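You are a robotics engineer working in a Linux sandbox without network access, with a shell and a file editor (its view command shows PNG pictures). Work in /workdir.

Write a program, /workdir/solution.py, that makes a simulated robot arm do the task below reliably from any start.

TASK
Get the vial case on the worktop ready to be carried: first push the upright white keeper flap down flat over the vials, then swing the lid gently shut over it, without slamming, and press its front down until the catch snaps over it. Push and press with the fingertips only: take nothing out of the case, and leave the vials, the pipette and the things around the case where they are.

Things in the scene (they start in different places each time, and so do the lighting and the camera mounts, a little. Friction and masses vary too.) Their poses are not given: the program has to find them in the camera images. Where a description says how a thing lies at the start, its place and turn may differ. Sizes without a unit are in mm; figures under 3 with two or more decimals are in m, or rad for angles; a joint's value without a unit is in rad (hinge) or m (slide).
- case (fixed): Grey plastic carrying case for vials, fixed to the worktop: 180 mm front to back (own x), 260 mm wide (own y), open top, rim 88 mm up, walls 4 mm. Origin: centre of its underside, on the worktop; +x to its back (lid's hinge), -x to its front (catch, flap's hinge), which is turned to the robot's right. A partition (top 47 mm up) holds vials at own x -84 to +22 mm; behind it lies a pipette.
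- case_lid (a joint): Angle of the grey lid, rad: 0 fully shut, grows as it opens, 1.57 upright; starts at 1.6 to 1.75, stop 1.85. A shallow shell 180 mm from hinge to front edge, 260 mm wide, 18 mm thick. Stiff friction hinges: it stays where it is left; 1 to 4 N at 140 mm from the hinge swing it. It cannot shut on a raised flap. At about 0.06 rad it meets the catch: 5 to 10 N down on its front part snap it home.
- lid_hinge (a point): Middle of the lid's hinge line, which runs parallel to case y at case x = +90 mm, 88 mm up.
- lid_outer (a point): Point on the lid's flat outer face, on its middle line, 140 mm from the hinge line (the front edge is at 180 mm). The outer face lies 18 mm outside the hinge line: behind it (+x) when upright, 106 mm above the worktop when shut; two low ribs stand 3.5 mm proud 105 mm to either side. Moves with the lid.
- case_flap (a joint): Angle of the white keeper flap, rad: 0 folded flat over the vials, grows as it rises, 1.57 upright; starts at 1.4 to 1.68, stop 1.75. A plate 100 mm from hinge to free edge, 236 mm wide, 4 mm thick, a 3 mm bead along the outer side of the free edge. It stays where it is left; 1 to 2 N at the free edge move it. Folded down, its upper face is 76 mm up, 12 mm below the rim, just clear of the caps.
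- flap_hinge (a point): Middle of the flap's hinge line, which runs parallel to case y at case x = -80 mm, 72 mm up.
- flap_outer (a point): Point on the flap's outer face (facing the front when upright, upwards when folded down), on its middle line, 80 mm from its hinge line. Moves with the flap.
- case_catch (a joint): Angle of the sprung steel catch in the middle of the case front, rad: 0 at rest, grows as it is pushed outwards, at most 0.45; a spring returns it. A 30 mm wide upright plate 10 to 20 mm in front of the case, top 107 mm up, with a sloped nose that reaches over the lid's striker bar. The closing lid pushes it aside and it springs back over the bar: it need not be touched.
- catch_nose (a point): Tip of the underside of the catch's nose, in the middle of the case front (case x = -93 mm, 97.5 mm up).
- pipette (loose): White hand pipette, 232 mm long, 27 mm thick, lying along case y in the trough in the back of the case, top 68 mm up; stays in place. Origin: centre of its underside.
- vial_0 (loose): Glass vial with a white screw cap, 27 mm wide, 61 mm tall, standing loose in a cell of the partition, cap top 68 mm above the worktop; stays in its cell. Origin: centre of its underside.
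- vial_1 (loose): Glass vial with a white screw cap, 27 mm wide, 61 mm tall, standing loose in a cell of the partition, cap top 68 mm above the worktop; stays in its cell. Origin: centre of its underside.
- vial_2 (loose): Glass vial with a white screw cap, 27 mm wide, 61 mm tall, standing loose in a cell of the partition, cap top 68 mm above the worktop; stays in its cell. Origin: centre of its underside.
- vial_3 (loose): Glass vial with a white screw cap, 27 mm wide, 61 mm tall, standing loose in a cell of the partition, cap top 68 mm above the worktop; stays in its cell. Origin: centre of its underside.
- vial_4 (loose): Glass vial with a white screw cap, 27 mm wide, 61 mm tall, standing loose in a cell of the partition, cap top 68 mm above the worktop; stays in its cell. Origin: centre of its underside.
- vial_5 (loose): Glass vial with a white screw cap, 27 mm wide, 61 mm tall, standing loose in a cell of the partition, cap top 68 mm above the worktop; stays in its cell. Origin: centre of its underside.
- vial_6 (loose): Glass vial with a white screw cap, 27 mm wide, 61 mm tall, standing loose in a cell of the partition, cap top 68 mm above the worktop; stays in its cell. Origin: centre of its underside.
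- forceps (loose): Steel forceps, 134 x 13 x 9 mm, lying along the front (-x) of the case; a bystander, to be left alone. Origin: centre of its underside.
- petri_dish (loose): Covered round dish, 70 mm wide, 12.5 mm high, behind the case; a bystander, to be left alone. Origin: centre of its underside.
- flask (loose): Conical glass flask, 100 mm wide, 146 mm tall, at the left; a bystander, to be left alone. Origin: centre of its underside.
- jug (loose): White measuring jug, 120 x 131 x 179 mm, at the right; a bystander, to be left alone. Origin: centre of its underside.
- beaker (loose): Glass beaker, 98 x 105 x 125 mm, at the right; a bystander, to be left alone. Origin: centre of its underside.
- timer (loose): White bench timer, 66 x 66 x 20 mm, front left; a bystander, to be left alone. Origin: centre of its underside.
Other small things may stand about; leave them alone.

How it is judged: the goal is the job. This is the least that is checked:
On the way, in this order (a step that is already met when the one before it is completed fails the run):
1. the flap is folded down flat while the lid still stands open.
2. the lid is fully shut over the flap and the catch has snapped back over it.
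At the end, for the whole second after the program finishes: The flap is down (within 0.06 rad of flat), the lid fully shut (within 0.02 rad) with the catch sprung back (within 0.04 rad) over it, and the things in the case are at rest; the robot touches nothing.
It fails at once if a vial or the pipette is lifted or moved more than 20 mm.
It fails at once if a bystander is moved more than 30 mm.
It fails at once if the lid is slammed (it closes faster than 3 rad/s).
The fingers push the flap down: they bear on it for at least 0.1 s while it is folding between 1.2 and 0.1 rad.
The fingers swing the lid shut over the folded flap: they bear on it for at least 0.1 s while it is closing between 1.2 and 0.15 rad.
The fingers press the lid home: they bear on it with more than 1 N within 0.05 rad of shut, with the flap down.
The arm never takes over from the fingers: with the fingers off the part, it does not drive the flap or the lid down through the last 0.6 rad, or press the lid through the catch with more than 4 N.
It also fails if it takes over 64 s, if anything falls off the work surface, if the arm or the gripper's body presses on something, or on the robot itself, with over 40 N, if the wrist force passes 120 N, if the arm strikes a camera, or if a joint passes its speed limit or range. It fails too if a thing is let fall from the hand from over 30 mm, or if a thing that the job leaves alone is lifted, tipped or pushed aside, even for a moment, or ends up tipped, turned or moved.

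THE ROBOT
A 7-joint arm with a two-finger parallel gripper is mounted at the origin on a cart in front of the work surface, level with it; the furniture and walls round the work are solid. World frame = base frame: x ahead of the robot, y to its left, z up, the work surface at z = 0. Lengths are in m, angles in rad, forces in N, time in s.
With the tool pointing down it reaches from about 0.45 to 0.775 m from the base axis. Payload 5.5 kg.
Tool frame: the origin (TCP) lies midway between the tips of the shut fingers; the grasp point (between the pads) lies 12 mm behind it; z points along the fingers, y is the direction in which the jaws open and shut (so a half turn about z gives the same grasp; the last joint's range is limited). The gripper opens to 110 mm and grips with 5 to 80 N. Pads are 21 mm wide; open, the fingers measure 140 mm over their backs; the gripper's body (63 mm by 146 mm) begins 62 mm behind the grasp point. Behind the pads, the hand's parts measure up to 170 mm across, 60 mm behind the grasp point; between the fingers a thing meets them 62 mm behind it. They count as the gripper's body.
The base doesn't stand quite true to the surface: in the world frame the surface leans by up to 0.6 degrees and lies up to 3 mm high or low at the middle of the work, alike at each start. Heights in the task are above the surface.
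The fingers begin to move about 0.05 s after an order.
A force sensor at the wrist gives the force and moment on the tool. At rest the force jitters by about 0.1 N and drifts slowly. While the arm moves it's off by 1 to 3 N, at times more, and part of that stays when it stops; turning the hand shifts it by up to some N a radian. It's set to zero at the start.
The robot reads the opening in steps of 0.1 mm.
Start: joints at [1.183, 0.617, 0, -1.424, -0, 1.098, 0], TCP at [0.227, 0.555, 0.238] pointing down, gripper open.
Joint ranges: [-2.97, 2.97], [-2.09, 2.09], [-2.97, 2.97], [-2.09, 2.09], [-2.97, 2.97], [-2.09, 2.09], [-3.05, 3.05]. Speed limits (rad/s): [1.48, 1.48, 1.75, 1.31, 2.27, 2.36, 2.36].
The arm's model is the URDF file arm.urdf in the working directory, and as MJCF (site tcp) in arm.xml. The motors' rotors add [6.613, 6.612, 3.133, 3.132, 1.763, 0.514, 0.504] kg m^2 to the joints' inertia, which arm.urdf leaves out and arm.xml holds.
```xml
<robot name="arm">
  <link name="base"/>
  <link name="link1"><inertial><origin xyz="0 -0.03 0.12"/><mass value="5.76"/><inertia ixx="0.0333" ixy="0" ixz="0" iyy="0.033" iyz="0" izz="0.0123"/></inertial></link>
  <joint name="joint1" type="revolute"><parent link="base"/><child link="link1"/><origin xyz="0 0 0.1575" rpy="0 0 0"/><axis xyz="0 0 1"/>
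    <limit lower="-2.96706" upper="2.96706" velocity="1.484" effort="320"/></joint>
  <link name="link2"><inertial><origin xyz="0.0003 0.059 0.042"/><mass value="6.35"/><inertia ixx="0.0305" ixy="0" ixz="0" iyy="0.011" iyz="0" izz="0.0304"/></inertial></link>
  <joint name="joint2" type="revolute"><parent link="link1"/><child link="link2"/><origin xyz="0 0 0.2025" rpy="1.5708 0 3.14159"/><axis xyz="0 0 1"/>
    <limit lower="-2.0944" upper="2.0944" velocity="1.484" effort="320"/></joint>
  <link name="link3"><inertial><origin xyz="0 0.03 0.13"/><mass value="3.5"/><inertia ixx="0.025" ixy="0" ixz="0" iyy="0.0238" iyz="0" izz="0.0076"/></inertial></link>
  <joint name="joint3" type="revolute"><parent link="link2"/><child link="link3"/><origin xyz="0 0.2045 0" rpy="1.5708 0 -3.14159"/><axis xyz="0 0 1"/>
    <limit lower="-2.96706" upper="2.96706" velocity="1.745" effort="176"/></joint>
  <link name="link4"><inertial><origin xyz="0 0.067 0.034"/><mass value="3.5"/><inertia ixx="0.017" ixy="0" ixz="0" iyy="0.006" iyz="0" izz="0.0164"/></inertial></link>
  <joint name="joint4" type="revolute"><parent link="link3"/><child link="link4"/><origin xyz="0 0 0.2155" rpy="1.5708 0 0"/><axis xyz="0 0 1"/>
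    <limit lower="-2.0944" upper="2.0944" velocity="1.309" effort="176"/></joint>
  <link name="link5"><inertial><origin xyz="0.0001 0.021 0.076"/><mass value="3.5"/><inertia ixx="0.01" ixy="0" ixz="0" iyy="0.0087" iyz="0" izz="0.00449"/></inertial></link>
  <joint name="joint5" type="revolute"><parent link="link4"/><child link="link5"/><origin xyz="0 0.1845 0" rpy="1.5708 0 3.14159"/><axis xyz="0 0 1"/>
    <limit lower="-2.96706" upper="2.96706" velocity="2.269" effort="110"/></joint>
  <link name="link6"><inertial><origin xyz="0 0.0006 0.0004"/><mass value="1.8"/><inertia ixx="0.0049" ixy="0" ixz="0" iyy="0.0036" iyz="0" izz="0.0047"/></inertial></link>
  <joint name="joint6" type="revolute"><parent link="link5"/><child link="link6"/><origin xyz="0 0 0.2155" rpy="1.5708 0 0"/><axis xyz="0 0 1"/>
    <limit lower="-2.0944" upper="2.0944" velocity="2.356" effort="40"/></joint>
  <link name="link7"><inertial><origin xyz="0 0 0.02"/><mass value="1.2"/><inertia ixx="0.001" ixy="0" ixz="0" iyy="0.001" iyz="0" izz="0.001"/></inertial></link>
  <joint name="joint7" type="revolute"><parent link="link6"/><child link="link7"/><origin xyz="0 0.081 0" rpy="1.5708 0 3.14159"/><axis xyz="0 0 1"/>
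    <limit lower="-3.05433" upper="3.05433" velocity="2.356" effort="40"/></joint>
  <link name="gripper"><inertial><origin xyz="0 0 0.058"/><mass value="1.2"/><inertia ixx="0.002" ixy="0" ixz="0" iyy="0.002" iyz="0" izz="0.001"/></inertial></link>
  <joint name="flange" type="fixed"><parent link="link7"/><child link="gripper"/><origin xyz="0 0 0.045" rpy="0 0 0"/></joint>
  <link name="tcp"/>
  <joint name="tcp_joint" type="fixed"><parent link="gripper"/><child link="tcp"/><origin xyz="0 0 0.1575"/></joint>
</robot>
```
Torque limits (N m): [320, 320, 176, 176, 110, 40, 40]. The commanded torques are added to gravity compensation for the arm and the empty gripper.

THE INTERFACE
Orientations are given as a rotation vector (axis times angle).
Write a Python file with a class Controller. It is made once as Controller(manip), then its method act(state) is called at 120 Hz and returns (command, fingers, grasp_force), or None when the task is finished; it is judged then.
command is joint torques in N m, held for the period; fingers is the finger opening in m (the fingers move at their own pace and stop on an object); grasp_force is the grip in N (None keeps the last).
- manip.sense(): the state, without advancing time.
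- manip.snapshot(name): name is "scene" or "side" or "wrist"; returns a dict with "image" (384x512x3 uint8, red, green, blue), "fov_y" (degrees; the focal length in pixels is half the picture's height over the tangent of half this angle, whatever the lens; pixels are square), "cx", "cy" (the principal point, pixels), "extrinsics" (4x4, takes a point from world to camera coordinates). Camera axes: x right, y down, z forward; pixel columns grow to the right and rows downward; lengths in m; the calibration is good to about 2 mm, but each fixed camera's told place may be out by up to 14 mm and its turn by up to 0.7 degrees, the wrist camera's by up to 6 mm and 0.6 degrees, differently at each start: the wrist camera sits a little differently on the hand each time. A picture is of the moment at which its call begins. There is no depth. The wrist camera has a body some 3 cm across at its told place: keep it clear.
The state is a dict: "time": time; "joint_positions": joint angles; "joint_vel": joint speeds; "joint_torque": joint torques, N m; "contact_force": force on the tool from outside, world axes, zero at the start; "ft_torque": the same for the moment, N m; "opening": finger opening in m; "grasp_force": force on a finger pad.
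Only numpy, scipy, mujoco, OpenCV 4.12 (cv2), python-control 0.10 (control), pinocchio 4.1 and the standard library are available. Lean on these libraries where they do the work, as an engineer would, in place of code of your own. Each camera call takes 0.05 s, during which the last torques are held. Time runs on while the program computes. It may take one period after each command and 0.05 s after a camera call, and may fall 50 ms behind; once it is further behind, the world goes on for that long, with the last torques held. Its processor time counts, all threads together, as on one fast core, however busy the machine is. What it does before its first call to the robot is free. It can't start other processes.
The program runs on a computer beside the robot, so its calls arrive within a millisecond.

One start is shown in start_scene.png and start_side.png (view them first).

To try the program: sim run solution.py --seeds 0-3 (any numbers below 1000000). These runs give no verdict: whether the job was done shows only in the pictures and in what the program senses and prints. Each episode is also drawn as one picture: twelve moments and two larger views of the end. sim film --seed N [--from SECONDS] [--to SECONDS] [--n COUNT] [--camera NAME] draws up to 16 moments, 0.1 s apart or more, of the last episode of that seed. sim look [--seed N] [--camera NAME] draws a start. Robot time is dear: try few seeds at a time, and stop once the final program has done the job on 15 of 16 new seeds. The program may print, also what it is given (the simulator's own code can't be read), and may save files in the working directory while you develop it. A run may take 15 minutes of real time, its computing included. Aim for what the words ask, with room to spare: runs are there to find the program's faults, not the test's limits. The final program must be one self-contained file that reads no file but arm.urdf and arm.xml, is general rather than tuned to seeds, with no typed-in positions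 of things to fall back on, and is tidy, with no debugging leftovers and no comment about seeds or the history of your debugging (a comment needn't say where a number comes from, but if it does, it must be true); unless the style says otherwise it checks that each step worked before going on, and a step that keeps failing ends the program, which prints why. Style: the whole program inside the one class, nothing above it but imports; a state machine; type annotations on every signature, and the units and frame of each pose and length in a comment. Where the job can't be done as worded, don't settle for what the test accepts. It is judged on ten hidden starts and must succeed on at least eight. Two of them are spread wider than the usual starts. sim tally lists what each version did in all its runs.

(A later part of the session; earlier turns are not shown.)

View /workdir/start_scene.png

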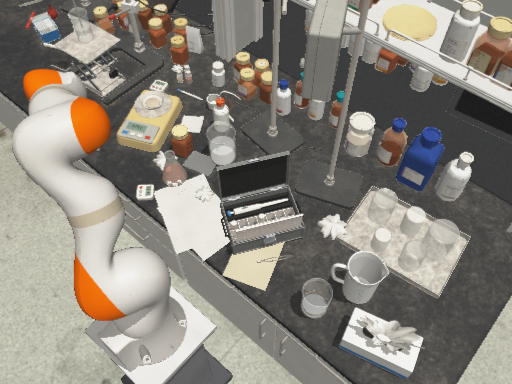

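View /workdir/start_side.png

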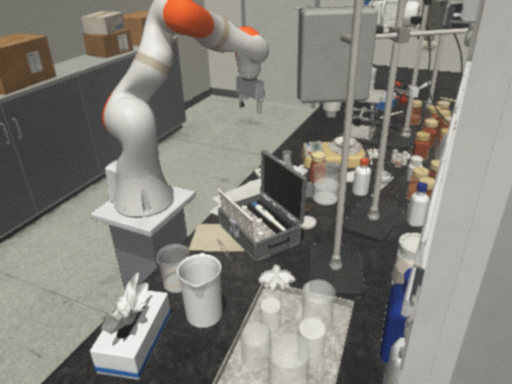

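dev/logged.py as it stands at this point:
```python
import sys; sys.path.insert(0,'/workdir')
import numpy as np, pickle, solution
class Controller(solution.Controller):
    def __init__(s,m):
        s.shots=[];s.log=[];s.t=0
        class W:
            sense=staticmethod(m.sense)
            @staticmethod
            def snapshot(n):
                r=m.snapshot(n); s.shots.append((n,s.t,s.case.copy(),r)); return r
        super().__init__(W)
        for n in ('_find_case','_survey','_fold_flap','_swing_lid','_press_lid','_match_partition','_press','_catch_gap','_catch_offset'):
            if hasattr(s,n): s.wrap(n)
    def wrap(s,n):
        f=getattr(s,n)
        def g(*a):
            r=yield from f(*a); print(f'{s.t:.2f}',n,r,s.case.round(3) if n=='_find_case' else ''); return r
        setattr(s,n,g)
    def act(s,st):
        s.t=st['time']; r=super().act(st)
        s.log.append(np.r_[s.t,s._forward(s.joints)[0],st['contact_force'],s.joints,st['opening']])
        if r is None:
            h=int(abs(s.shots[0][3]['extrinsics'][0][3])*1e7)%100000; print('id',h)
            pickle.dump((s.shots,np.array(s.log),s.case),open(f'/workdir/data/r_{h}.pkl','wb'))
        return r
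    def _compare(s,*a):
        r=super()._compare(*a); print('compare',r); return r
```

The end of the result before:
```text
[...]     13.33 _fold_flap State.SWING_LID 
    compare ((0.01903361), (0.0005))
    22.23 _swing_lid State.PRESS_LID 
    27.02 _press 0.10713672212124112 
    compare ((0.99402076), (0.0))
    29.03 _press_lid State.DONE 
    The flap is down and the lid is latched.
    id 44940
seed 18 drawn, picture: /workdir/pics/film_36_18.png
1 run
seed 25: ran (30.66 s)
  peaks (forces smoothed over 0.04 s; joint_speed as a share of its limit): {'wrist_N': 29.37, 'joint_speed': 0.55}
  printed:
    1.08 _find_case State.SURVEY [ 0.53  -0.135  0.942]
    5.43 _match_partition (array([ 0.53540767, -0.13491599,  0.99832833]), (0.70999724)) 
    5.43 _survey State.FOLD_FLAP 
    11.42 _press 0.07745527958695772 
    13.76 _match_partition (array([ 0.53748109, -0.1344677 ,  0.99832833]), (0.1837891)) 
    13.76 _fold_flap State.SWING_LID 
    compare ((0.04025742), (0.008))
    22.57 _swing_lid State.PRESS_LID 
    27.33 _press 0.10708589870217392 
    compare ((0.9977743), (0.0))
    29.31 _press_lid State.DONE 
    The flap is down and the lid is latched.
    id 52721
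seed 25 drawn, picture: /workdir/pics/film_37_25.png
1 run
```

```bash
cd /workdir; sim film --seed 29 --from 13.8 --to 22.5 --n 12 --camera side; sim film --seed 18 --from 6 --to 11 --n 12 --camera side; sim film --seed 18 --from 16 --to 18.5 --n 6 --camera wrist
```

```text
picture: /workdir/pics/part_0_29.png
picture: /workdir/pics/part_1_18.png
picture: /workdir/pics/part_2_18.png
```

View /workdir/pics/part_0_29.png

View /workdir/pics/part_1_18.png

View /workdir/pics/part_2_18.png

```bash
cd /workdir; cat solution.py; awk 'length>120' solution.py
```

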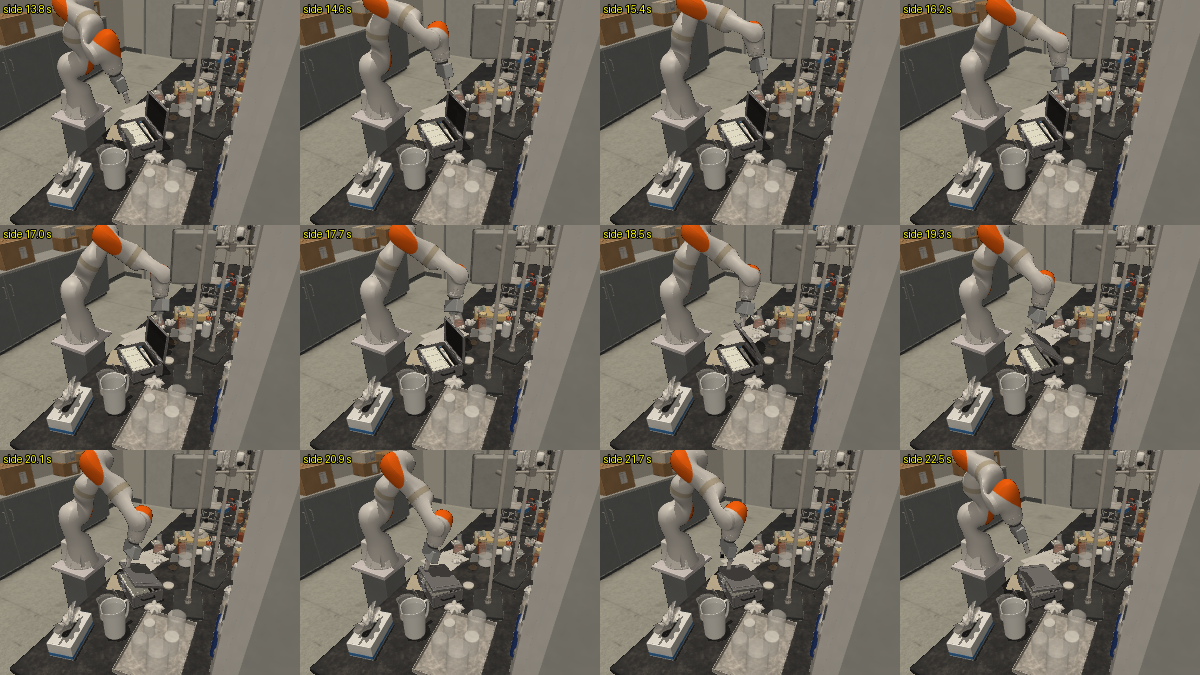

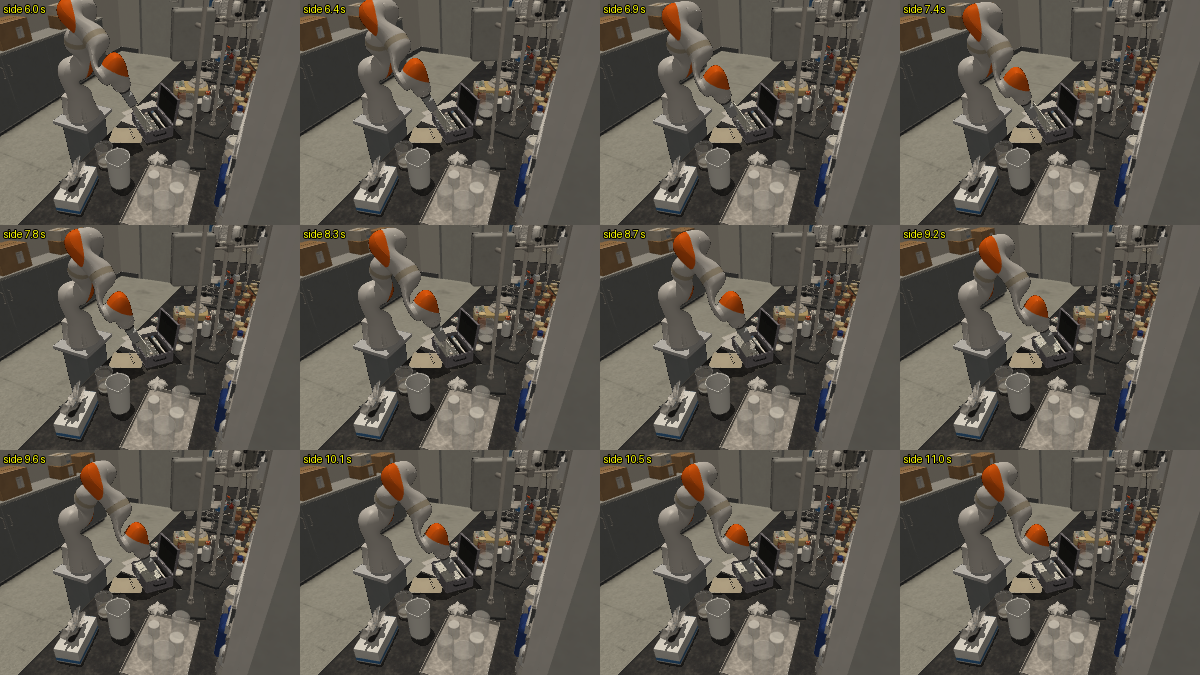

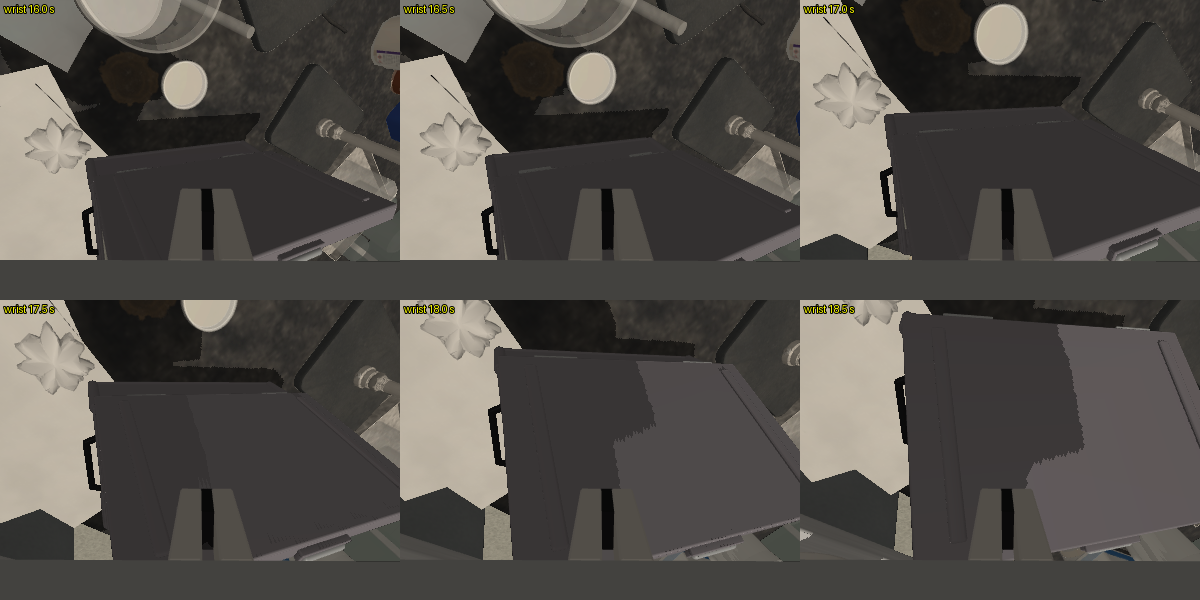

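```text
from collections import Counter
from collections.abc import Generator
from enum import Enum, auto
from typing import Any

import cv2
import mujoco
import numpy as np
from scipy.interpolate import CubicSpline
from scipy.ndimage import maximum_filter
from scipy.spatial.transform import Rotation


class Controller:
    """Folds the keeper flap, swings the lid shut and presses it into its catch.

    Units: m, rad, N, s, unless a comment says otherwise.
    World frame: the robot's base; x ahead, y left, z up.
    Case frame: centre of the case's underside; x to the lid's hinge, z up.
    A case pose is (x, y, yaw) of the case frame in the world frame.
    A tip pose is (x, y, z, tilt, lean) of the TCP in the case frame. With no tilt or
    lean the fingers point down and the jaws lie along case y; tilt points the
    fingers towards case +x, and lean swings the wrist towards case +y.

    Each state is a generator that yields once per control period and returns the
    next state. A state whose check fails raises StepFailed and is tried again.
    """

    class State(Enum):
        FIND_CASE = auto()
        SURVEY = auto()
        FOLD_FLAP = auto()
        SWING_LID = auto()
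        PRESS_LID = auto()
        DONE = auto()

    class StepFailed(Exception):
        """A step did not work; the message says why."""

    Motion = Generator[None, None, Any]
    Step = Generator[None, None, State]
    Picture = tuple[np.ndarray, np.ndarray]  # log brightness; 3x4 matrix from world (m) to pixels
    MAX_TRIES = 3

    # Arm and servo.
    PERIOD = 1 / 120
    KP, KD, KI = 900.0, 55.0, 3000.0  # 1/s^2, 1/s, 1/s^3
    TORQUE_LIMITS = np.array([320, 320, 176, 176, 110, 40, 40])  # N m
    SPEED_LIMITS = np.array([1.48, 1.48, 1.75, 1.31, 2.27, 2.36, 2.36])  # rad/s
    SPEED_SHARE = 0.55  # of the speed limits, in fast moves
    RANGE_MARGIN = 0.03  # rad kept from the joint stops
    IK_JOINTS = [0, 1, 3, 4, 5, 6]  # the third joint is held, so the elbow stays up
    SHOULDER = np.array([0.0, 0.0, 0.36])  # m, world frame
    WRIST_TO_TCP = 0.2835  # m along tool z
    WRIST_NEAREST = 0.46  # m from the shoulder: nearer folds the elbow to its stop
    WRIST_FARTHEST = 0.54  # m, world x, preferred: keeps the arm away from the bench's fittings
    SWING_RADIUS = 0.46  # m from the base axis: the hand is drawn in before it swings round
    TIP_HALF_WIDTH = 0.0105  # m along tool x
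    OPEN = 0.11  # m between the pads
    GRIP = 30.0  # N

    # The case: m, case frame; hinges are (x, z), faces are m outside the hinge line.
    FLAP_HINGE, FLAP_FACE = (-0.080, 0.072), 0.004
    LID_HINGE, LID_FACE = (0.090, 0.088), 0.018
    FLAP_UPRIGHT, LID_UPRIGHT = 1.54, 1.67  # rad, middle of the starting ranges
    PARTITION_TOP = 0.047
    PARTITION_X = np.linspace(-0.083, 0.021, 4)  # its walls
    PARTITION_Y = np.linspace(-0.122, 0.122, 8)
    # Level patches that are watched for change: (front x, back x, half width, z).
    INSIDE_PATCH = (-0.06, 0.07, 0.10, 0.076)
    CATCH_PATCH = (-0.116, -0.103, 0.018, 0.107)

    # Strokes.
    TILT = 0.35  # rad: the fingertips lead, and the hand trails clear of the part
    TRAVEL_HEIGHT = 0.325  # m, case z of the TCP: above the open lid
    CLEAR_HEIGHT = 0.15  # m, case z of the TCP: above the lowered lid and the catch
    OVERTRAVEL = 0.011  # m below the expected height at which a press gives up
    FLAP_RADIUS, LID_RADIUS = 0.070, 0.145  # m from the hinge to the fingertips
    MAX_TIP_STEP, MAX_WRIST_STEP = 0.075, 0.20  # m along case y from the middle line
    FAST, STEADY, CREEP = 0.30, 0.08, 0.012  # m/s of the TCP
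    BUMP_FORCE, FLAP_FORCE, LID_FORCE = 15.0, 8.0, 22.0  # N at which a move stops

    def __init__(self, manip: Any) -> None:
        cv2.setNumThreads(1)
        self.manip = manip
        self.model = mujoco.MjModel.from_xml_path("arm.xml")
        self.model.opt.gravity[:] = 0  # the robot compensates gravity itself
        self.model.opt.disableflags |= mujoco.mjtDisableBit.mjDSBL_CONSTRAINT
        self.data = mujoco.MjData(self.model)
        self.joints = np.array(manip.sense()["joint_positions"])  # rad, measured
        self.reference = (self.joints, np.zeros(7), np.zeros(7))  # rad, rad/s, rad/s^2
        self.error_integral = np.zeros(7)  # rad s
        self.force = np.zeros(3)  # N, world axes, smoothed
        self.fingers = self.OPEN
        self.case = np.full(3, np.nan)  # case pose
        self.flap_height = np.nan  # m, world z of the TCP bearing on the folded flap
        self.flap_picture = None  # from the overlook: flap folded, lid open, catch at rest
        self.machine = self._run()

    def act(self, state: dict[str, Any]) -> tuple[np.ndarray, float, float] | None:
        self.joints = np.array(state["joint_positions"])
        self.force = self.force + 0.3 * (np.array(state["contact_force"]) - self.force)
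        try:
            next(self.machine)
        except StopIteration:
            return None
        return self._servo(np.array(state["joint_vel"])), self.fingers, self.GRIP

    # ---------------------------------------------------------- state machine

    def _run(self) -> Motion:
        steps = {
            self.State.FIND_CASE: self._find_case,
            self.State.SURVEY: self._survey,
            self.State.FOLD_FLAP: self._fold_flap,
            self.State.SWING_LID: self._swing_lid,
            self.State.PRESS_LID: self._press_lid,
        }
        state, failures = self.State.FIND_CASE, Counter()
        while state is not self.State.DONE:
            try:
                state = yield from steps[state]()
            except self.StepFailed as reason:
                failures[state] += 1
                print(f"{state.name} failed, try {failures[state]}: {reason}")
                clear = state is self.State.FIND_CASE or (yield from self._back_off())
                if failures[state] == self.MAX_TRIES or not clear:
                    print(f"Giving up, the case is not ready to carry: {reason}")
                    return
        print("The flap is down and the lid is latched.")

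    def _back_off(self) -> Motion:
        """Lifts the hand out of the way after a failure; returns whether it got clear."""
        try:
            yield from self._rise(self.TRAVEL_HEIGHT)
        except self.StepFailed as reason:
            print(f"Cannot back off: {reason}")
            return False
        return True

    def _find_case(self) -> Step:
        """Finds the case to a few cm: the pose that both fixed cameras support."""
        xs = np.arange(0.35, 0.80, 0.01)  # m, world: the worktop within reach
        ys = np.arange(-0.35, 0.35, 0.01)
        yaws = np.radians(np.arange(10, 171, 4))  # the front faces the robot's right
        origins = self._lattice(xs, ys, [0.0])
        pictures = []
        for camera in ("scene", "side"):
            pictures.append((yield from self._picture(camera)))
        scores = np.zeros((len(pictures), len(xs), len(ys), len(yaws)), np.float32)
        for score, (image, projection) in zip(scores, pictures):
            image = cv2.GaussianBlur(image, (0, 0), 1.0)
            for k, yaw in enumerate(yaws):
                score[..., k].flat = self._match_open_case(image, projection, origins, yaw)
                yield
        # Each camera is allowed its own calibration error of a few lattice steps.
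        support = maximum_filter(scores, (1, 7, 7, 3))
        poses, matches = [], []
        for both in (scores + support[::-1]) / 2:
            i, j, k = np.unravel_index(both.argmax(), both.shape)
            poses.append((xs[i], ys[j], yaws[k]))
            matches.append(both[i, j, k])
        if min(matches) < 0.7:
            raise self.StepFailed(f"no open case in view (match {min(matches):.2f})")
        self.case = np.mean(poses, axis=0)
        return self.State.SURVEY

    def _survey(self) -> Step:
        """Refines the case pose from the partition, seen from above."""
        position, _ = self._forward(self.reference[0])  # m, world
        x, y, _ = self._to_case(position * self.SWING_RADIUS / np.hypot(*position[:2]))  # m, case frame
        yield from self._move(np.array([[x, y, self.TRAVEL_HEIGHT, 0.0, 0.0]]), self.FAST)
        picture = yield from self._look_down()
        pose, match = yield from self._match_partition(picture)
        if match < 0.45:
            raise self.StepFailed(f"the partition is not in view (match {match:.2f})")
        self.case = pose
        return self.State.FOLD_FLAP

    def _fold_flap(self) -> Step:
        """Comes down in front of the flap and pushes it over until it is on its stop."""
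        self.fingers = 0.0
        # (x, y, z, tilt) of the TCP: m and rad, case frame.
        above = [-0.127, 0.0, 0.22, self.TILT]
        before = [-0.127, 0.0, 0.14, self.TILT]
        arc = [
            [*self._on_flap(angle, [self.FLAP_RADIUS, 0.0, self._standoff(angle, self.FLAP_FACE)]), self.TILT]
            for angle in np.linspace(1.68, 0.16, 12)
        ]
        path = self._side_step([above, *np.linspace(before, arc[0], 4)[:-1], *arc])
        yield from self._move(path[:1], self.FAST)
        yield from self._move(self._line(path[1]), self.STEADY)
        unloaded = yield from self._tare()
        yield from self._move(path[2:], self.STEADY)
        flat = self.FLAP_HINGE[1] + self._standoff(0.0, self.FLAP_FACE)  # m, case z of the TCP
        self.flap_height = yield from self._press(flat - self.OVERTRAVEL, self.FLAP_FORCE, unloaded)
        if self.flap_height > flat + 0.007:
            raise self.StepFailed(f"the flap stopped {1e3 * (self.flap_height - flat):.0f} mm high")
        self.flap_picture = yield from self._look_down()
        _, match = yield from self._match_partition(self.flap_picture)
        if match > 0.45:
            raise self.StepFailed("the flap does not cover the vials")
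        return self.State.SWING_LID

    def _swing_lid(self) -> Step:
        """Comes down behind the lid and leads it round to just above the catch."""
        self.fingers = 0.0
        # (x, y, z, tilt) of the TCP: m and rad, case frame.
        above = [0.185, 0.0, self.TRAVEL_HEIGHT, 0.0]
        behind = [0.175, 0.0, 0.225, -0.7 * self.TILT]
        arc = [
            [*self._on_lid(angle, [self.LID_RADIUS, 0.0, self._standoff(angle, self.LID_FACE)]), -self.TILT]
            for angle in np.linspace(1.75, 0.13, 18)
        ]
        path = self._side_step([above, *np.linspace(behind, arc[0], 4)[:-1], *arc])
        yield from self._move(self._line(path[0]), self.FAST)
        yield from self._move(self._line(path[1]), self.STEADY)
        yield from self._move(path[2:], self.STEADY)
        picture = yield from self._look_down()
        likeness, _ = self._compare(picture, self.INSIDE_PATCH)
        if likeness > 0.7:
            raise self.StepFailed("the lid does not cover the flap")
        return self.State.PRESS_LID

    def _press_lid(self) -> Step:
        """Presses the lid home behind the catch, then lets go."""
        self.fingers = 0.0
        flap_to_lid = self.LID_HINGE[1] + self.LID_FACE - self.FLAP_HINGE[1] - self.FLAP_FACE  # m
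        shut = self.flap_height + flap_to_lid  # m, world z of the TCP
        over = np.array([[self.LID_HINGE[0] - self.LID_RADIUS, 0.0, shut + 0.027, -self.TILT, 0.0]])  # tip pose
        yield from self._move(over + [0.0, 0.0, 0.025, 0.0, 0.0], self.FAST)
        yield from self._move(over, self.STEADY)
        unloaded = yield from self._tare()
        height = yield from self._press(shut - self.OVERTRAVEL, self.LID_FORCE, unloaded)
        if height > shut + 0.0025:
            raise self.StepFailed(f"the lid stopped {1e3 * (height - shut):.1f} mm high")
        picture = yield from self._look_down()
        likeness, shift = self._compare(picture, self.CATCH_PATCH)
        if likeness < 0.6 or abs(shift) > 0.0015:
            raise self.StepFailed(f"the catch is not back at rest (match {likeness:.2f}, {1e3 * shift:.1f} mm off)")
        return self.State.DONE

    # ---------------------------------------------------------------- geometry

    @staticmethod
    def _lattice(*axes: Any) -> np.ndarray:
        """Every combination of the three coordinate lists, one point to a row."""
        return np.stack(np.meshgrid(*axes, indexing="ij"), axis=-1).reshape(-1, 3)

    @staticmethod
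    def _to_world(case: Any, points: np.ndarray) -> np.ndarray:
        """Takes points (m) from the case frame to the world frame, given a case pose."""
        return Rotation.from_euler("z", case[2]).apply(points) + [case[0], case[1], 0.0]

    def _to_case(self, point: np.ndarray) -> np.ndarray:
        """Takes a point (m) from the world frame to the case frame."""
        return Rotation.from_euler("z", -self.case[2]).apply(point - [self.case[0], self.case[1], 0.0])

    def _on_flap(self, angle: float, points: Any) -> np.ndarray:
        """Takes (from the hinge, along it, outwards) in m on the flap to the case frame."""
        turned = Rotation.from_euler("y", -angle).apply(points)
        return turned + [self.FLAP_HINGE[0], 0.0, self.FLAP_HINGE[1]]

    def _on_lid(self, angle: float, points: Any) -> np.ndarray:
        """Takes (from the hinge, along it, outwards) in m on the lid to the case frame."""
        turned = Rotation.from_euler("y", angle).apply(np.multiply(points, [-1, 1, 1]))
        return turned + [self.LID_HINGE[0], 0.0, self.LID_HINGE[1]]

    def _standoff(self, angle: float, face: float) -> float:
        """How far outwards (m) of the hinge line the TCP is when the tip's edge is on a face."""
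        return face + self.TIP_HALF_WIDTH * abs(np.sin(angle - self.TILT))

    def _side_step(self, stroke: Any) -> np.ndarray:
        """Turns (x, y, z, tilt) rows into tip poses with the wrist neither cramped nor far out.

        The stroke is shifted along the hinges. If that is not enough the hand also
        leans the same way, and straightens up by the end of the stroke.
        """
        x, y, z, tilt = np.transpose(stroke)
        fade = np.cos(np.linspace(0.0, np.pi / 2, len(x)))
        options, costs = [], []
        for offset in np.linspace(-self.MAX_WRIST_STEP, self.MAX_WRIST_STEP, 41):  # m, case y
            shift = np.clip(offset, -self.MAX_TIP_STEP, self.MAX_TIP_STEP)
            lean = fade * np.arcsin((offset - shift) / self.WRIST_TO_TCP)
            tips = np.c_[x, y + shift, z, tilt, lean]
            to_wrist = np.c_[-np.sin(tilt) * np.cos(lean), np.sin(lean), np.cos(tilt) * np.cos(lean)]
            wrists = self._to_world(self.case, tips[:, :3] + self.WRIST_TO_TCP * to_wrist)  # m, world
            cramped = self.WRIST_NEAREST - np.linalg.norm(wrists - self.SHOULDER, axis=1).min()
            far_out = wrists[:, 0].max() - self.WRIST_FARTHEST
            options.append(tips)
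            costs.append(30 * max(cramped, 0.0) + 5 * max(far_out, 0.0) + abs(offset))
        return options[np.argmin(costs)]

    def _tip(self) -> np.ndarray:
        """The commanded tip pose."""
        position, axes = self._forward(self.reference[0])
        along = Rotation.from_euler("z", -self.case[2]).apply(axes[:, 2])  # the fingers, case axes
        return np.r_[self._to_case(position), np.arctan2(along[0], -along[2]), -np.arcsin(along[1])]

    def _line(self, tip: Any) -> np.ndarray:
        """Tip poses on the straight line from the commanded one to the given one."""
        return np.linspace(self._tip(), tip, 7)[1:]

    # -------------------------------------------------------------- perception

    def _picture(self, camera: str) -> Motion:
        """Lets the arm settle and returns a Picture."""
        yield from self._hold(0.15)
        shot = self.manip.snapshot(camera)
        grey = cv2.cvtColor(np.asarray(shot["image"]), cv2.COLOR_RGB2GRAY).astype(np.float32)
        focal = grey.shape[0] / 2 / np.tan(np.radians(shot["fov_y"]) / 2)  # pixels
        lens = np.array([[focal, 0, shot["cx"]], [0, focal, shot["cy"]], [0, 0, 1]])
        return np.log(grey + 10), lens @ np.array(shot["extrinsics"])[:3]

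    def _look_down(self) -> Motion:
        """Lets go, moves to the overlook above the case and returns a wrist Picture."""
        overlook = self._side_step([[-0.08, 0.0, self.TRAVEL_HEIGHT, 0.26]])  # tip pose, camera upright
        yield from self._rise(self.CLEAR_HEIGHT)
        self.fingers = self.OPEN
        yield from self._move(overlook, self.FAST)
        return (yield from self._picture("wrist"))

    def _match_open_case(
        self, image: np.ndarray, projection: np.ndarray, origins: np.ndarray, yaw: float
    ) -> np.ndarray:
        """Correlates the picture with the open case's shades at each origin (m, world)."""
        across = np.linspace(-0.108, 0.108, 7)  # m, case y
        up_lid = np.linspace(0.025, 0.155, 5)  # m from the hinge
        patches = [  # (points in m in the case frame, shade from black -1 to white 1)
            (self._on_lid(self.LID_UPRIGHT, self._lattice(up_lid, across, [0.010])), -1.0),  # liner
            (self._on_lid(self.LID_UPRIGHT, self._lattice([0.18], across, [0.008])), 0.3),  # front edge
            (self._on_lid(self.LID_UPRIGHT, self._lattice(up_lid, [-0.13, 0.13], [0.004])), 0.0),  # sides
            (self._on_lid(self.LID_UPRIGHT, self._lattice([0.0], across, [0.0])), 0.0),  # hinge
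            (self._on_flap(self.FLAP_UPRIGHT, self._lattice([0.04, 0.065, 0.09], across, [0.004])), 1.0),
            (self._lattice([-0.09], across[across != 0], [0.03, 0.065]), -0.1),  # front wall
        ]
        points = self._to_world((0.0, 0.0, yaw), np.vstack([patch for patch, _ in patches]))
        shades = np.concatenate([np.full(len(patch), shade, np.float32) for patch, shade in patches])
        shades -= shades.mean()
        anchors = (origins @ projection[:, :3].T + projection[:, 3]).astype(np.float32)
        offsets = (points @ projection[:, :3].T).astype(np.float32)
        u, v, depth = (np.add.outer(anchors[:, k], offsets[:, k]) for k in range(3))
        seen = cv2.remap(image, u / depth, v / depth, cv2.INTER_LINEAR)
        seen -= seen.mean(axis=1, keepdims=True)
        return seen @ shades / np.linalg.norm(shades) / (np.linalg.norm(seen, axis=1) + 0.5)

    def _plan_view(
        self, image: np.ndarray, projection: np.ndarray, case: np.ndarray, xs: np.ndarray, ys: np.ndarray, z: float
    ) -> np.ndarray:
        """Resamples a picture on evenly spaced xs (rows) and ys at height z (m, case frame)."""
        corner, next_column, next_row = self._to_world(
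            case, np.array([[xs[0], ys[0], z], [xs[0], ys[1], z], [xs[1], ys[0], z]])
        )
        plane = np.vstack([np.c_[next_column - corner, next_row - corner, corner], [0, 0, 1]])
        flags = cv2.INTER_LINEAR | cv2.WARP_INVERSE_MAP
        return cv2.warpPerspective(
            image, projection @ plane, (len(ys), len(xs)), flags=flags, borderMode=cv2.BORDER_REPLICATE
        )

    def _match_partition(self, picture: Picture) -> Motion:
        """Returns the case pose that fits the partition's white walls, and their correlation."""
        image, projection = picture
        ridges = np.minimum(cv2.morphologyEx(image, cv2.MORPH_TOPHAT, np.ones((5, 5), np.uint8)), 0.4)
        pitch, slack = 0.0015, 30  # m per sample; samples searched either way
        xs, ys = np.arange(-90, 88) * pitch, np.arange(-117, 118) * pitch  # m, case frame
        x, y = np.meshgrid(xs[slack:-slack], ys[slack:-slack], indexing="ij")
        to_wall = np.minimum(abs(x[..., None] - self.PARTITION_X).min(-1), abs(y[..., None] - self.PARTITION_Y).min(-1))
        cells = (abs(x + 0.031) < 0.055) & (abs(y) < 0.125)
        walls = (cells * np.exp(-((to_wall / 0.002) ** 2))).astype(np.float32)
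        # The walls repeat; the pale cells and pipette in the dark case say which is which.
        pale = (cells | (abs(x - 0.056) < 0.009) & (abs(y) < 0.11)).astype(np.float32)
        best_score, best = -np.inf, None
        for turn in np.radians(np.arange(-8.0, 8.1, 0.8)):
            case = self.case + [0.0, 0.0, turn]
            wall_match, pale_match = (
                cv2.matchTemplate(
                    self._plan_view(source, projection, case, xs, ys, self.PARTITION_TOP), pattern, cv2.TM_CCOEFF_NORMED
                )
                for source, pattern in ((ridges, walls), (image, pale))
            )
            _, score, _, (column, row) = cv2.minMaxLoc(wall_match + pale_match)
            if score > best_score:
                origin = self._to_world(case, pitch * np.array([row - slack, column - slack, 0]))
                best_score, best = score, (np.r_[origin[:2], case[2]], wall_match[row, column])
            yield
        return best

    def _compare(self, picture: Picture, patch: tuple[float, float, float, float]) -> tuple[float, float]:
        """Looks for a patch of the flap picture; returns its correlation and shift (m, case x)."""
        front, back, half_width, z = patch
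        pitch, slack = 0.0005, 16  # m per sample; samples searched either way
        xs = np.arange(front - slack * pitch, back + slack * pitch, pitch)  # m, case frame
        ys = np.linspace(-half_width, half_width, 60)
        # Only fine detail is compared, so that broad shadows do not count.
        before, after = (
            self._plan_view(image - cv2.GaussianBlur(image, (0, 0), 3.0), projection, self.case, xs, ys, z)
            for image, projection in (self.flap_picture, picture)
        )
        matches = cv2.matchTemplate(after, before[slack:-slack], cv2.TM_CCOEFF_NORMED)
        return matches.max(), (matches.argmax() - slack) * pitch

    # ------------------------------------------------------------------ motion

    def _servo(self, speeds: np.ndarray) -> np.ndarray:
        """Computed-torque tracking of the joint reference; returns N m."""
        position, velocity, acceleration = self.reference
        error = position - self.joints
        self.error_integral = np.clip(self.error_integral + error * self.PERIOD, -1e-3, 1e-3)
        self.data.qpos[:], self.data.qvel[:] = self.joints, speeds
        self.data.qacc[:] = acceleration + self.KP * error + self.KD * (velocity - speeds) + self.KI * self.error_integral
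        mujoco.mj_inverse(self.model, self.data)
        return np.clip(self.data.qfrc_inverse, -self.TORQUE_LIMITS, self.TORQUE_LIMITS)

    def _forward(self, joints: np.ndarray) -> tuple[np.ndarray, np.ndarray]:
        """The TCP's position (m) and rotation matrix in the world frame."""
        self.data.qpos[:] = joints
        mujoco.mj_kinematics(self.model, self.data)
        tcp = self.data.site("tcp")
        return tcp.xpos.copy(), tcp.xmat.reshape(3, 3).copy()

    def _inverse(self, tip: np.ndarray, guess: np.ndarray) -> np.ndarray:
        """The joint angles near a guess that give a tip pose."""
        goal = self._to_world(self.case, tip[:3])  # m, world
        goal_axes = Rotation.from_euler("ZYX", [self.case[2], np.pi - tip[3], tip[4]]).as_matrix()
        joints, jacobian = guess.copy(), np.zeros((6, 7))
        for _ in range(50):
            position, axes = self._forward(joints)
            error = np.r_[goal - position, Rotation.from_matrix(goal_axes @ axes.T).as_rotvec()]
            if np.linalg.norm(error) < 1e-5:
                if np.all(abs(joints) < self.model.jnt_range[:, 1] - self.RANGE_MARGIN):
                    return joints
                break
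            mujoco.mj_comPos(self.model, self.data)
            mujoco.mj_jacSite(self.model, self.data, jacobian[:3], jacobian[3:], self.model.site("tcp").id)
            step = np.linalg.lstsq(jacobian[:, self.IK_JOINTS], error, rcond=1e-4)[0]
            joints[self.IK_JOINTS] += step / max(1.0, abs(step).max() / 0.3)
        raise self.StepFailed(f"the arm cannot reach {goal.round(3)} m (world)")

    def _plan(self, tips: np.ndarray, speed: float) -> list[tuple[np.ndarray, np.ndarray, np.ndarray]]:
        """Joint references, one a period, from rest to rest through tip poses at a speed (m/s)."""
        joint_speeds = self.SPEED_LIMITS * self.SPEED_SHARE * np.sqrt(speed / self.FAST)  # rad/s
        knots, times = [self.reference[0]], [0.0]
        for tip in tips:
            knots.append(self._inverse(tip, knots[-1]))
            length = np.linalg.norm(self._forward(knots[-1])[0] - self._forward(knots[-2])[0])  # m
            turning = np.max(abs(knots[-1] - knots[-2]) / joint_speeds)  # s
            times.append(times[-1] + max(length / speed, turning, self.PERIOD))
        ramp = np.hanning(round((0.2 + speed) / self.PERIOD))  # faster moves ramp for longer
        clock = np.cumsum(np.convolve(np.ones(int(np.ceil(times[-1] / self.PERIOD))), ramp))
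        positions = CubicSpline(times, knots, bc_type="natural")(clock * times[-1] / clock[-1])
        velocities = np.gradient(positions, self.PERIOD, axis=0)
        return list(zip(positions, velocities, np.gradient(velocities, self.PERIOD, axis=0)))

    def _hold(self, seconds: float) -> Motion:
        """Keeps the arm still."""
        self.reference = (self.reference[0], np.zeros(7), np.zeros(7))
        for _ in range(round(seconds / self.PERIOD)):
            yield

    def _tare(self) -> Motion:
        """Returns the force reading (N, world axes) of the free hand at rest."""
        yield from self._hold(0.25)
        return self.force

    def _move(self, tips: np.ndarray, speed: float) -> Motion:
        """Moves through tip poses at a speed (m/s); stops if the hand is obstructed."""
        allowed = np.linalg.norm(self.force) + self.BUMP_FORCE
        for reference in self._plan(tips, speed):
            self.reference = reference
            yield
            if np.linalg.norm(self.force) > allowed:
                yield from self._hold(0.1)
                raise self.StepFailed("the hand met an obstruction")
        yield from self._hold(0.05)

    def _rise(self, height: float) -> Motion:
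        """Lifts the TCP straight up to a height (m, case z)."""
        x, y, z, tilt, lean = self._tip()
        if z < height - 0.001:
            yield from self._move(self._line([x, y, height, tilt, lean]), self.FAST)

    def _press(self, floor: float, force: float, unloaded: np.ndarray) -> Motion:
        """Creeps down, no lower than floor, until it bears with a force; returns the TCP's z (m, world)."""
        x, y, _, tilt, lean = self._tip()
        for reference in self._plan(self._line([x, y, floor, tilt, lean]), self.CREEP):
            self.reference = reference
            yield
            if self.force[2] - unloaded[2] > force:
                yield from self._hold(0.3)
                return self._forward(self.joints)[0][2]
        raise self.StepFailed("the fingertips found nothing firm to press on")
        self.data.qacc[:] = acceleration + self.KP * error + self.KD * (velocity - speeds) + self.KI * self.error_integral
```

```bash
cd /workdir; python - <<'E'
import pickle,numpy as np
for h in (23907,36418,44940,52721):
    l=pickle.load(open(f'data/r_{h}.pkl','rb'))[1]; t,z=l[:,0],l[:,3]
    F=np.stack([np.convolve(l[:,k],np.ones(5)/5,'same') for k in(4,5,6)],1); n=np.linalg.norm(F,axis=1)
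    print(h,'flap stop',n[t<13].max().round(1),'flap arc',n[(t<13)&(z>.082)].max().round(1),'swing',n[(t>13)&(z>.12)].max().round(1),'catch',F[(t>20)&(z>.11)&(z<.12),2].max().round(1),'max dt',np.sort(np.diff(t))[-8:].round(3))
s=open('solution.py').read()
def rep(a,b):
    global s
    assert s.count(a)==1,a
    s=s.replace(a,b)
rep("0.175, 0.0, 0.225","0.175, 0.0, 0.24")
rep("# tip pose, camera upright","# tip pose; the tilt aims the camera")
rep("""        self.data.qacc[:] = acceleration + self.KP * error + self.KD * (velocity - speeds) + self.KI * self.error_integral
""","""        self.data.qacc[:] = acceleration + feedback
""")
rep("        self.data.qpos[:], self","        feedback = self.KP * error + self.KD * (velocity - speeds) + self.KI * self.error_integral  # rad/s^2\n        self.data.qpos[:], self")
rep("flat + 0.007:","flat + 0.007:  # m: allows for the worktop's lean and height")
rep("shut + 0.0025:","shut + 0.0025:  # m: a lid resting on the catch stands about 8 mm high")
rep("def _back_off(self) -> Motion","def _back_off(self) -> Generator[None, None, bool]")
rep("camera: str) -> Motion","camera: str) -> Generator[None, None, Picture]")
rep("_look_down(self) -> Motion","_look_down(self) -> Generator[None, None, Picture]")
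rep("picture: Picture) -> Motion","picture: Picture) -> Generator[None, None, tuple[np.ndarray, float]]")
rep("_tare(self) -> Motion","_tare(self) -> Generator[None, None, np.ndarray]")
rep("unloaded: np.ndarray) -> Motion","unloaded: np.ndarray) -> Generator[None, None, float]")
rep("Generator[None, None, Any]","Generator[None, None, None]")
rep('''Creeps down, no lower than floor, until it bears with a force; returns the TCP's z (m, world).''','''Creeps down towards floor (m, case z) until it bears with a force; returns the TCP's z (m, world).''')
open('solution.py','w').write(s)
E
awk 'length>120' solution.py
```

```text
23907 flap stop 13.2 flap arc 7.9 swing 5.9 catch 11.1 max dt [0.008 0.008 0.008 0.058 0.058 0.058 0.058 0.058]
36418 flap stop 13.3 flap arc 6.1 swing 5.0 catch 11.3 max dt [0.008 0.008 0.008 0.058 0.058 0.058 0.058 0.058]
44940 flap stop 13.5 flap arc 4.4 swing 5.8 catch 11.4 max dt [0.008 0.008 0.008 0.058 0.058 0.058 0.058 0.058]
52721 flap stop 13.9 flap arc 6.1 swing 5.1 catch 12.6 max dt [0.008 0.008 0.008 0.058 0.058 0.058 0.058 0.058]
```

```bash
cd /workdir; sed -i 's/15.0, 8.0, 22.0/15.0, 8.0, 20.0/' solution.py; sim run solution.py --seeds 1000-1003
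```

```text
seed 1000: ran (30.26 s)
  peaks (forces smoothed over 0.04 s; joint_speed as a share of its limit): {'wrist_N': 24.6, 'joint_speed': 0.56}
  printed:
    The flap is down and the lid is latched.
seed 1001: ran (30.1 s)
  peaks (forces smoothed over 0.04 s; joint_speed as a share of its limit): {'wrist_N': 25.87, 'joint_speed': 0.54}
  printed:
    The flap is down and the lid is latched.
seed 1002: ran (30.3 s)
  peaks (forces smoothed over 0.04 s; joint_speed as a share of its limit): {'wrist_N': 26.53, 'joint_speed': 0.54}
  printed:
    The flap is down and the lid is latched.
seed 1003: ran (30.27 s)
  peaks (forces smoothed over 0.04 s; joint_speed as a share of its limit): {'wrist_N': 25.48, 'joint_speed': 0.55}
  printed:
    The flap is down and the lid is latched.
seed 1000 drawn, picture: /workdir/pics/film_41_1000.png
seed 1001 drawn, picture: /workdir/pics/film_41_1001.png
seed 1002 drawn, picture: /workdir/pics/film_41_1002.png
seed 1003 drawn, picture: /workdir/pics/film_41_1003.png
4 run
```

View /workdir/pics/film_41_1002.png

```bash
cd /workdir; sim run solution.py --seeds 1004-1009 | grep -v printed
```

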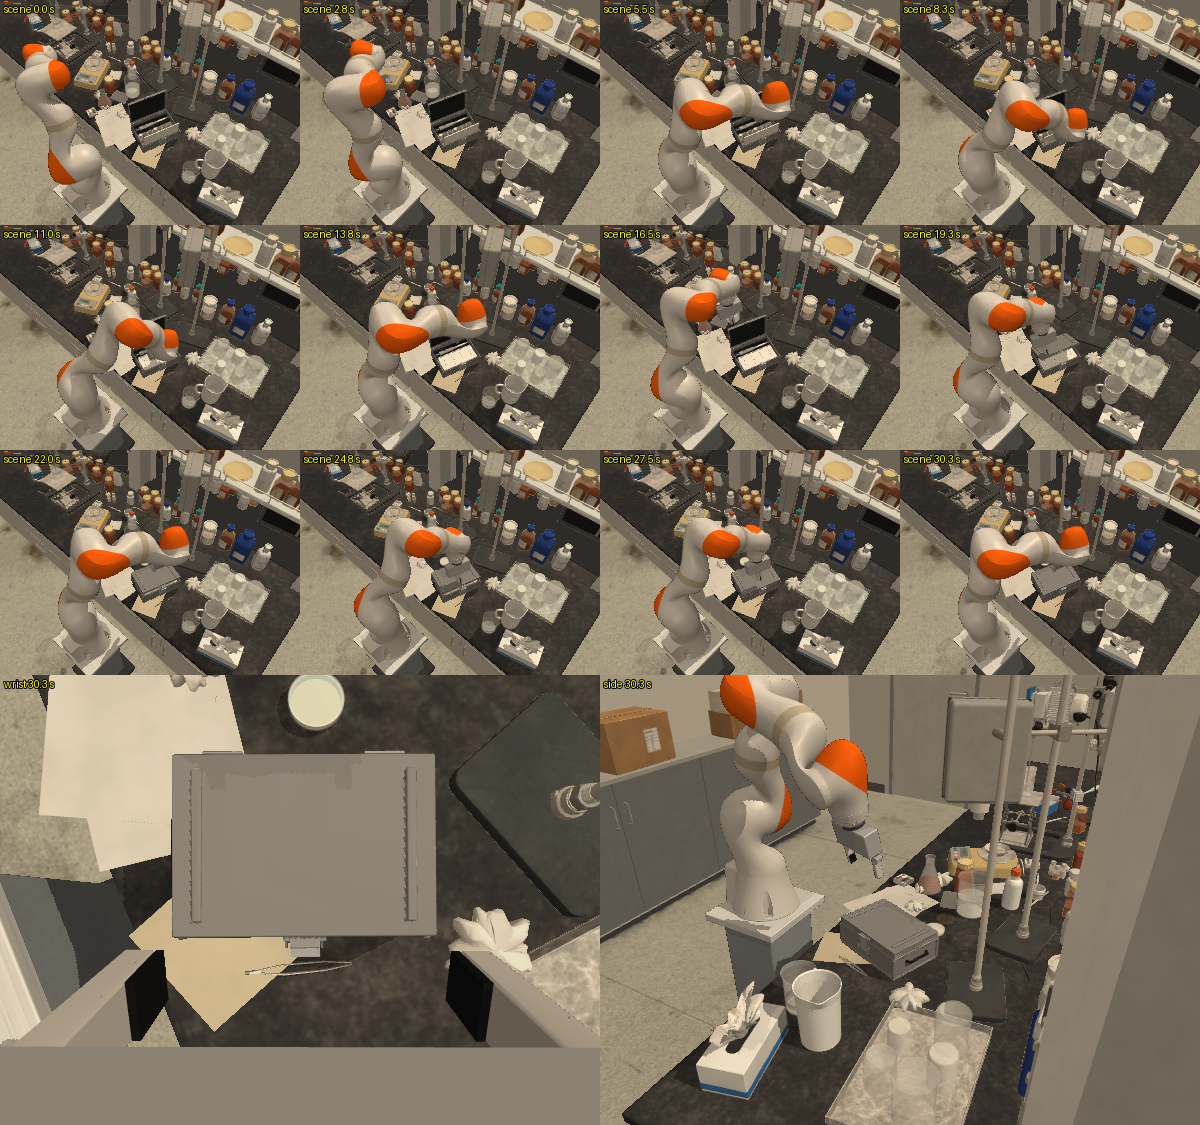

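```text
seed 1004: ran (30.45 s)
  peaks (forces smoothed over 0.04 s; joint_speed as a share of its limit): {'wrist_N': 25.29, 'joint_speed': 0.54}
    The flap is down and the lid is latched.
seed 1005: ran (29.85 s)
  peaks (forces smoothed over 0.04 s; joint_speed as a share of its limit): {'wrist_N': 24.86, 'joint_speed': 0.56}
    The flap is down and the lid is latched.
seed 1006: ran (30.17 s)
  peaks (forces smoothed over 0.04 s; joint_speed as a share of its limit): {'wrist_N': 25.52, 'joint_speed': 0.55}
    The flap is down and the lid is latched.
seed 1007: ran (30.1 s)
  peaks (forces smoothed over 0.04 s; joint_speed as a share of its limit): {'wrist_N': 25.73, 'joint_speed': 0.55}
    The flap is down and the lid is latched.
seed 1008: ran (30.0 s)
  peaks (forces smoothed over 0.04 s; joint_speed as a share of its limit): {'wrist_N': 24.95, 'joint_speed': 0.54}
    The flap is down and the lid is latched.
seed 1009: ran (30.48 s)
  peaks (forces smoothed over 0.04 s; joint_speed as a share of its limit): {'wrist_N': 24.26, 'joint_speed': 0.54}
    The flap is down and the lid is latched.
seed 1004 drawn, picture: /workdir/pics/film_47_1004.png
seed 1005 drawn, picture: /workdir/pics/film_47_1005.png
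seed 1006 drawn, picture: /workdir/pics/film_47_1006.png
seed 1007 drawn, picture: /workdir/pics/film_47_1007.png
seed 1008 drawn, picture: /workdir/pics/film_47_1008.png
seed 1009 drawn, picture: /workdir/pics/film_47_1009.png
6 run
```

```bash
cd /workdir; sim run solution.py --seeds 1010-1015 | grep -v -e printed -e drawn; sim tally; python - <<'E'
import glob,cv2,numpy as np
T=[]
for s in range(1000,1016):
    im=cv2.imread(glob.glob(f'pics/film_*_{s}.png')[0])
    T.append(np.hstack([cv2.resize(im[300:420,400:520],(250,250),interpolation=cv2.INTER_CUBIC),im[820:1070,770:1020]]))
cv2.imwrite('pics/ends.png',np.vstack([np.hstack(T[k:k+4]) for k in range(0,16,4)]))
E
```

View /workdir/pics/ends.png

```text
seed 1010: ran (30.25 s)
  peaks (forces smoothed over 0.04 s; joint_speed as a share of its limit): {'wrist_N': 25.66, 'joint_speed': 0.55}
    The flap is down and the lid is latched.
seed 1011: ran (30.29 s)
  peaks (forces smoothed over 0.04 s; joint_speed as a share of its limit): {'wrist_N': 24.67, 'joint_speed': 0.55}
    The flap is down and the lid is latched.
seed 1012: ran (30.48 s)
  peaks (forces smoothed over 0.04 s; joint_speed as a share of its limit): {'wrist_N': 23.8, 'joint_speed': 0.55}
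    The flap is down and the lid is latched.
seed 1013: ran (30.29 s)
  peaks (forces smoothed over 0.04 s; joint_speed as a share of its limit): {'wrist_N': 23.35, 'joint_speed': 0.55}
    The flap is down and the lid is latched.
seed 1014: ran (30.38 s)
  peaks (forces smoothed over 0.04 s; joint_speed as a share of its limit): {'wrist_N': 26.15, 'joint_speed': 0.55}
    The flap is down and the lid is latched.
seed 1015: ran (30.07 s)
  peaks (forces smoothed over 0.04 s; joint_speed as a share of its limit): {'wrist_N': 26.16, 'joint_speed': 0.55}
    The flap is down and the lid is latched.
6 run
version 1, dev/probe0.py: 30 runs, on seeds 0-29; peak wrist force 0 N, highest fall 0 mm, largest shift of a thing to be left alone 0 mm
version 2, dev/probe1.py: 3 runs, on seeds 0,2-3; peak wrist force 13 N, highest fall 0 mm, largest shift of a thing to be left alone 0 mm
version 3, dev/logged.py: 1 runs, on seeds 0; peak wrist force 20 N, highest fall 0 mm, largest shift of a thing to be left alone 0 mm
version 4, dev/logged.py: 3 runs, on seeds 18,25,29; peak wrist force 29 N, highest fall 0 mm, largest shift of a thing to be left alone 0 mm
version 5, solution.py as it stands: 16 runs, on seeds 1000-1015; peak wrist force 26 N, highest fall 0 mm, largest shift of a thing to be left alone 0 mm
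```

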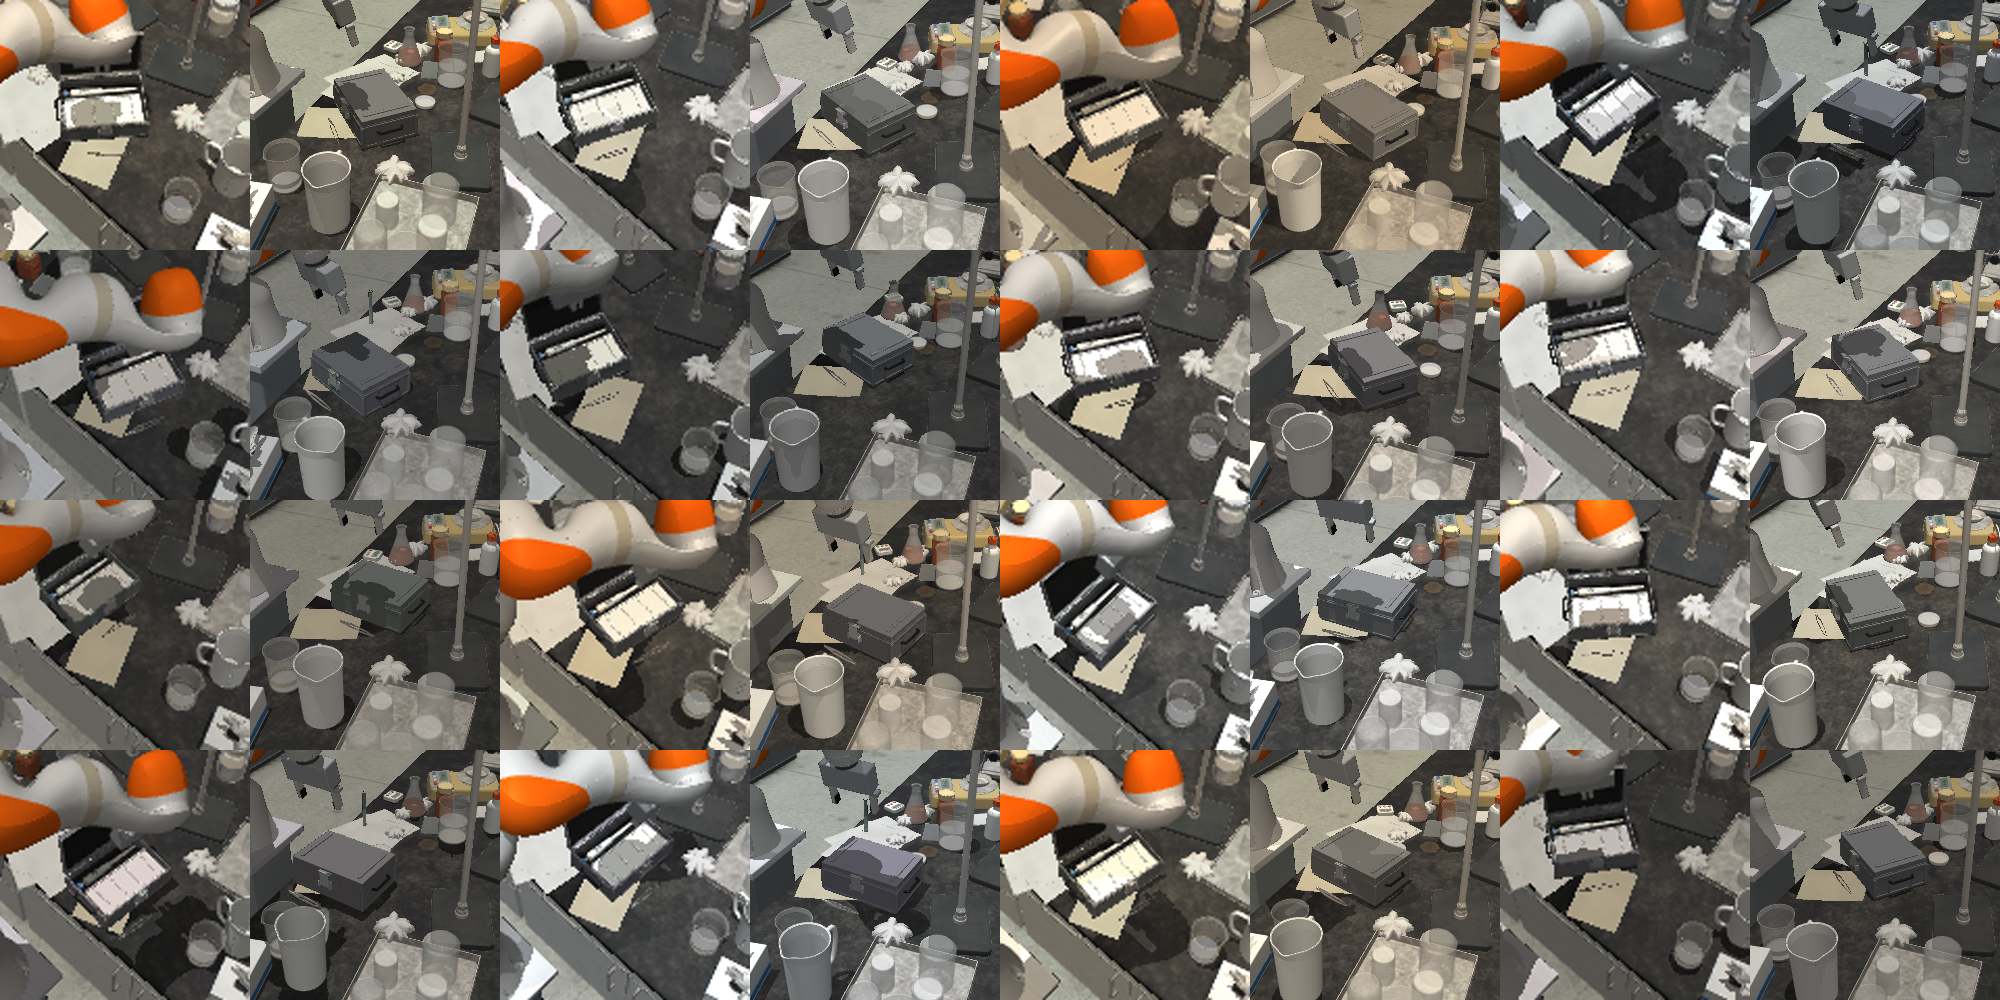

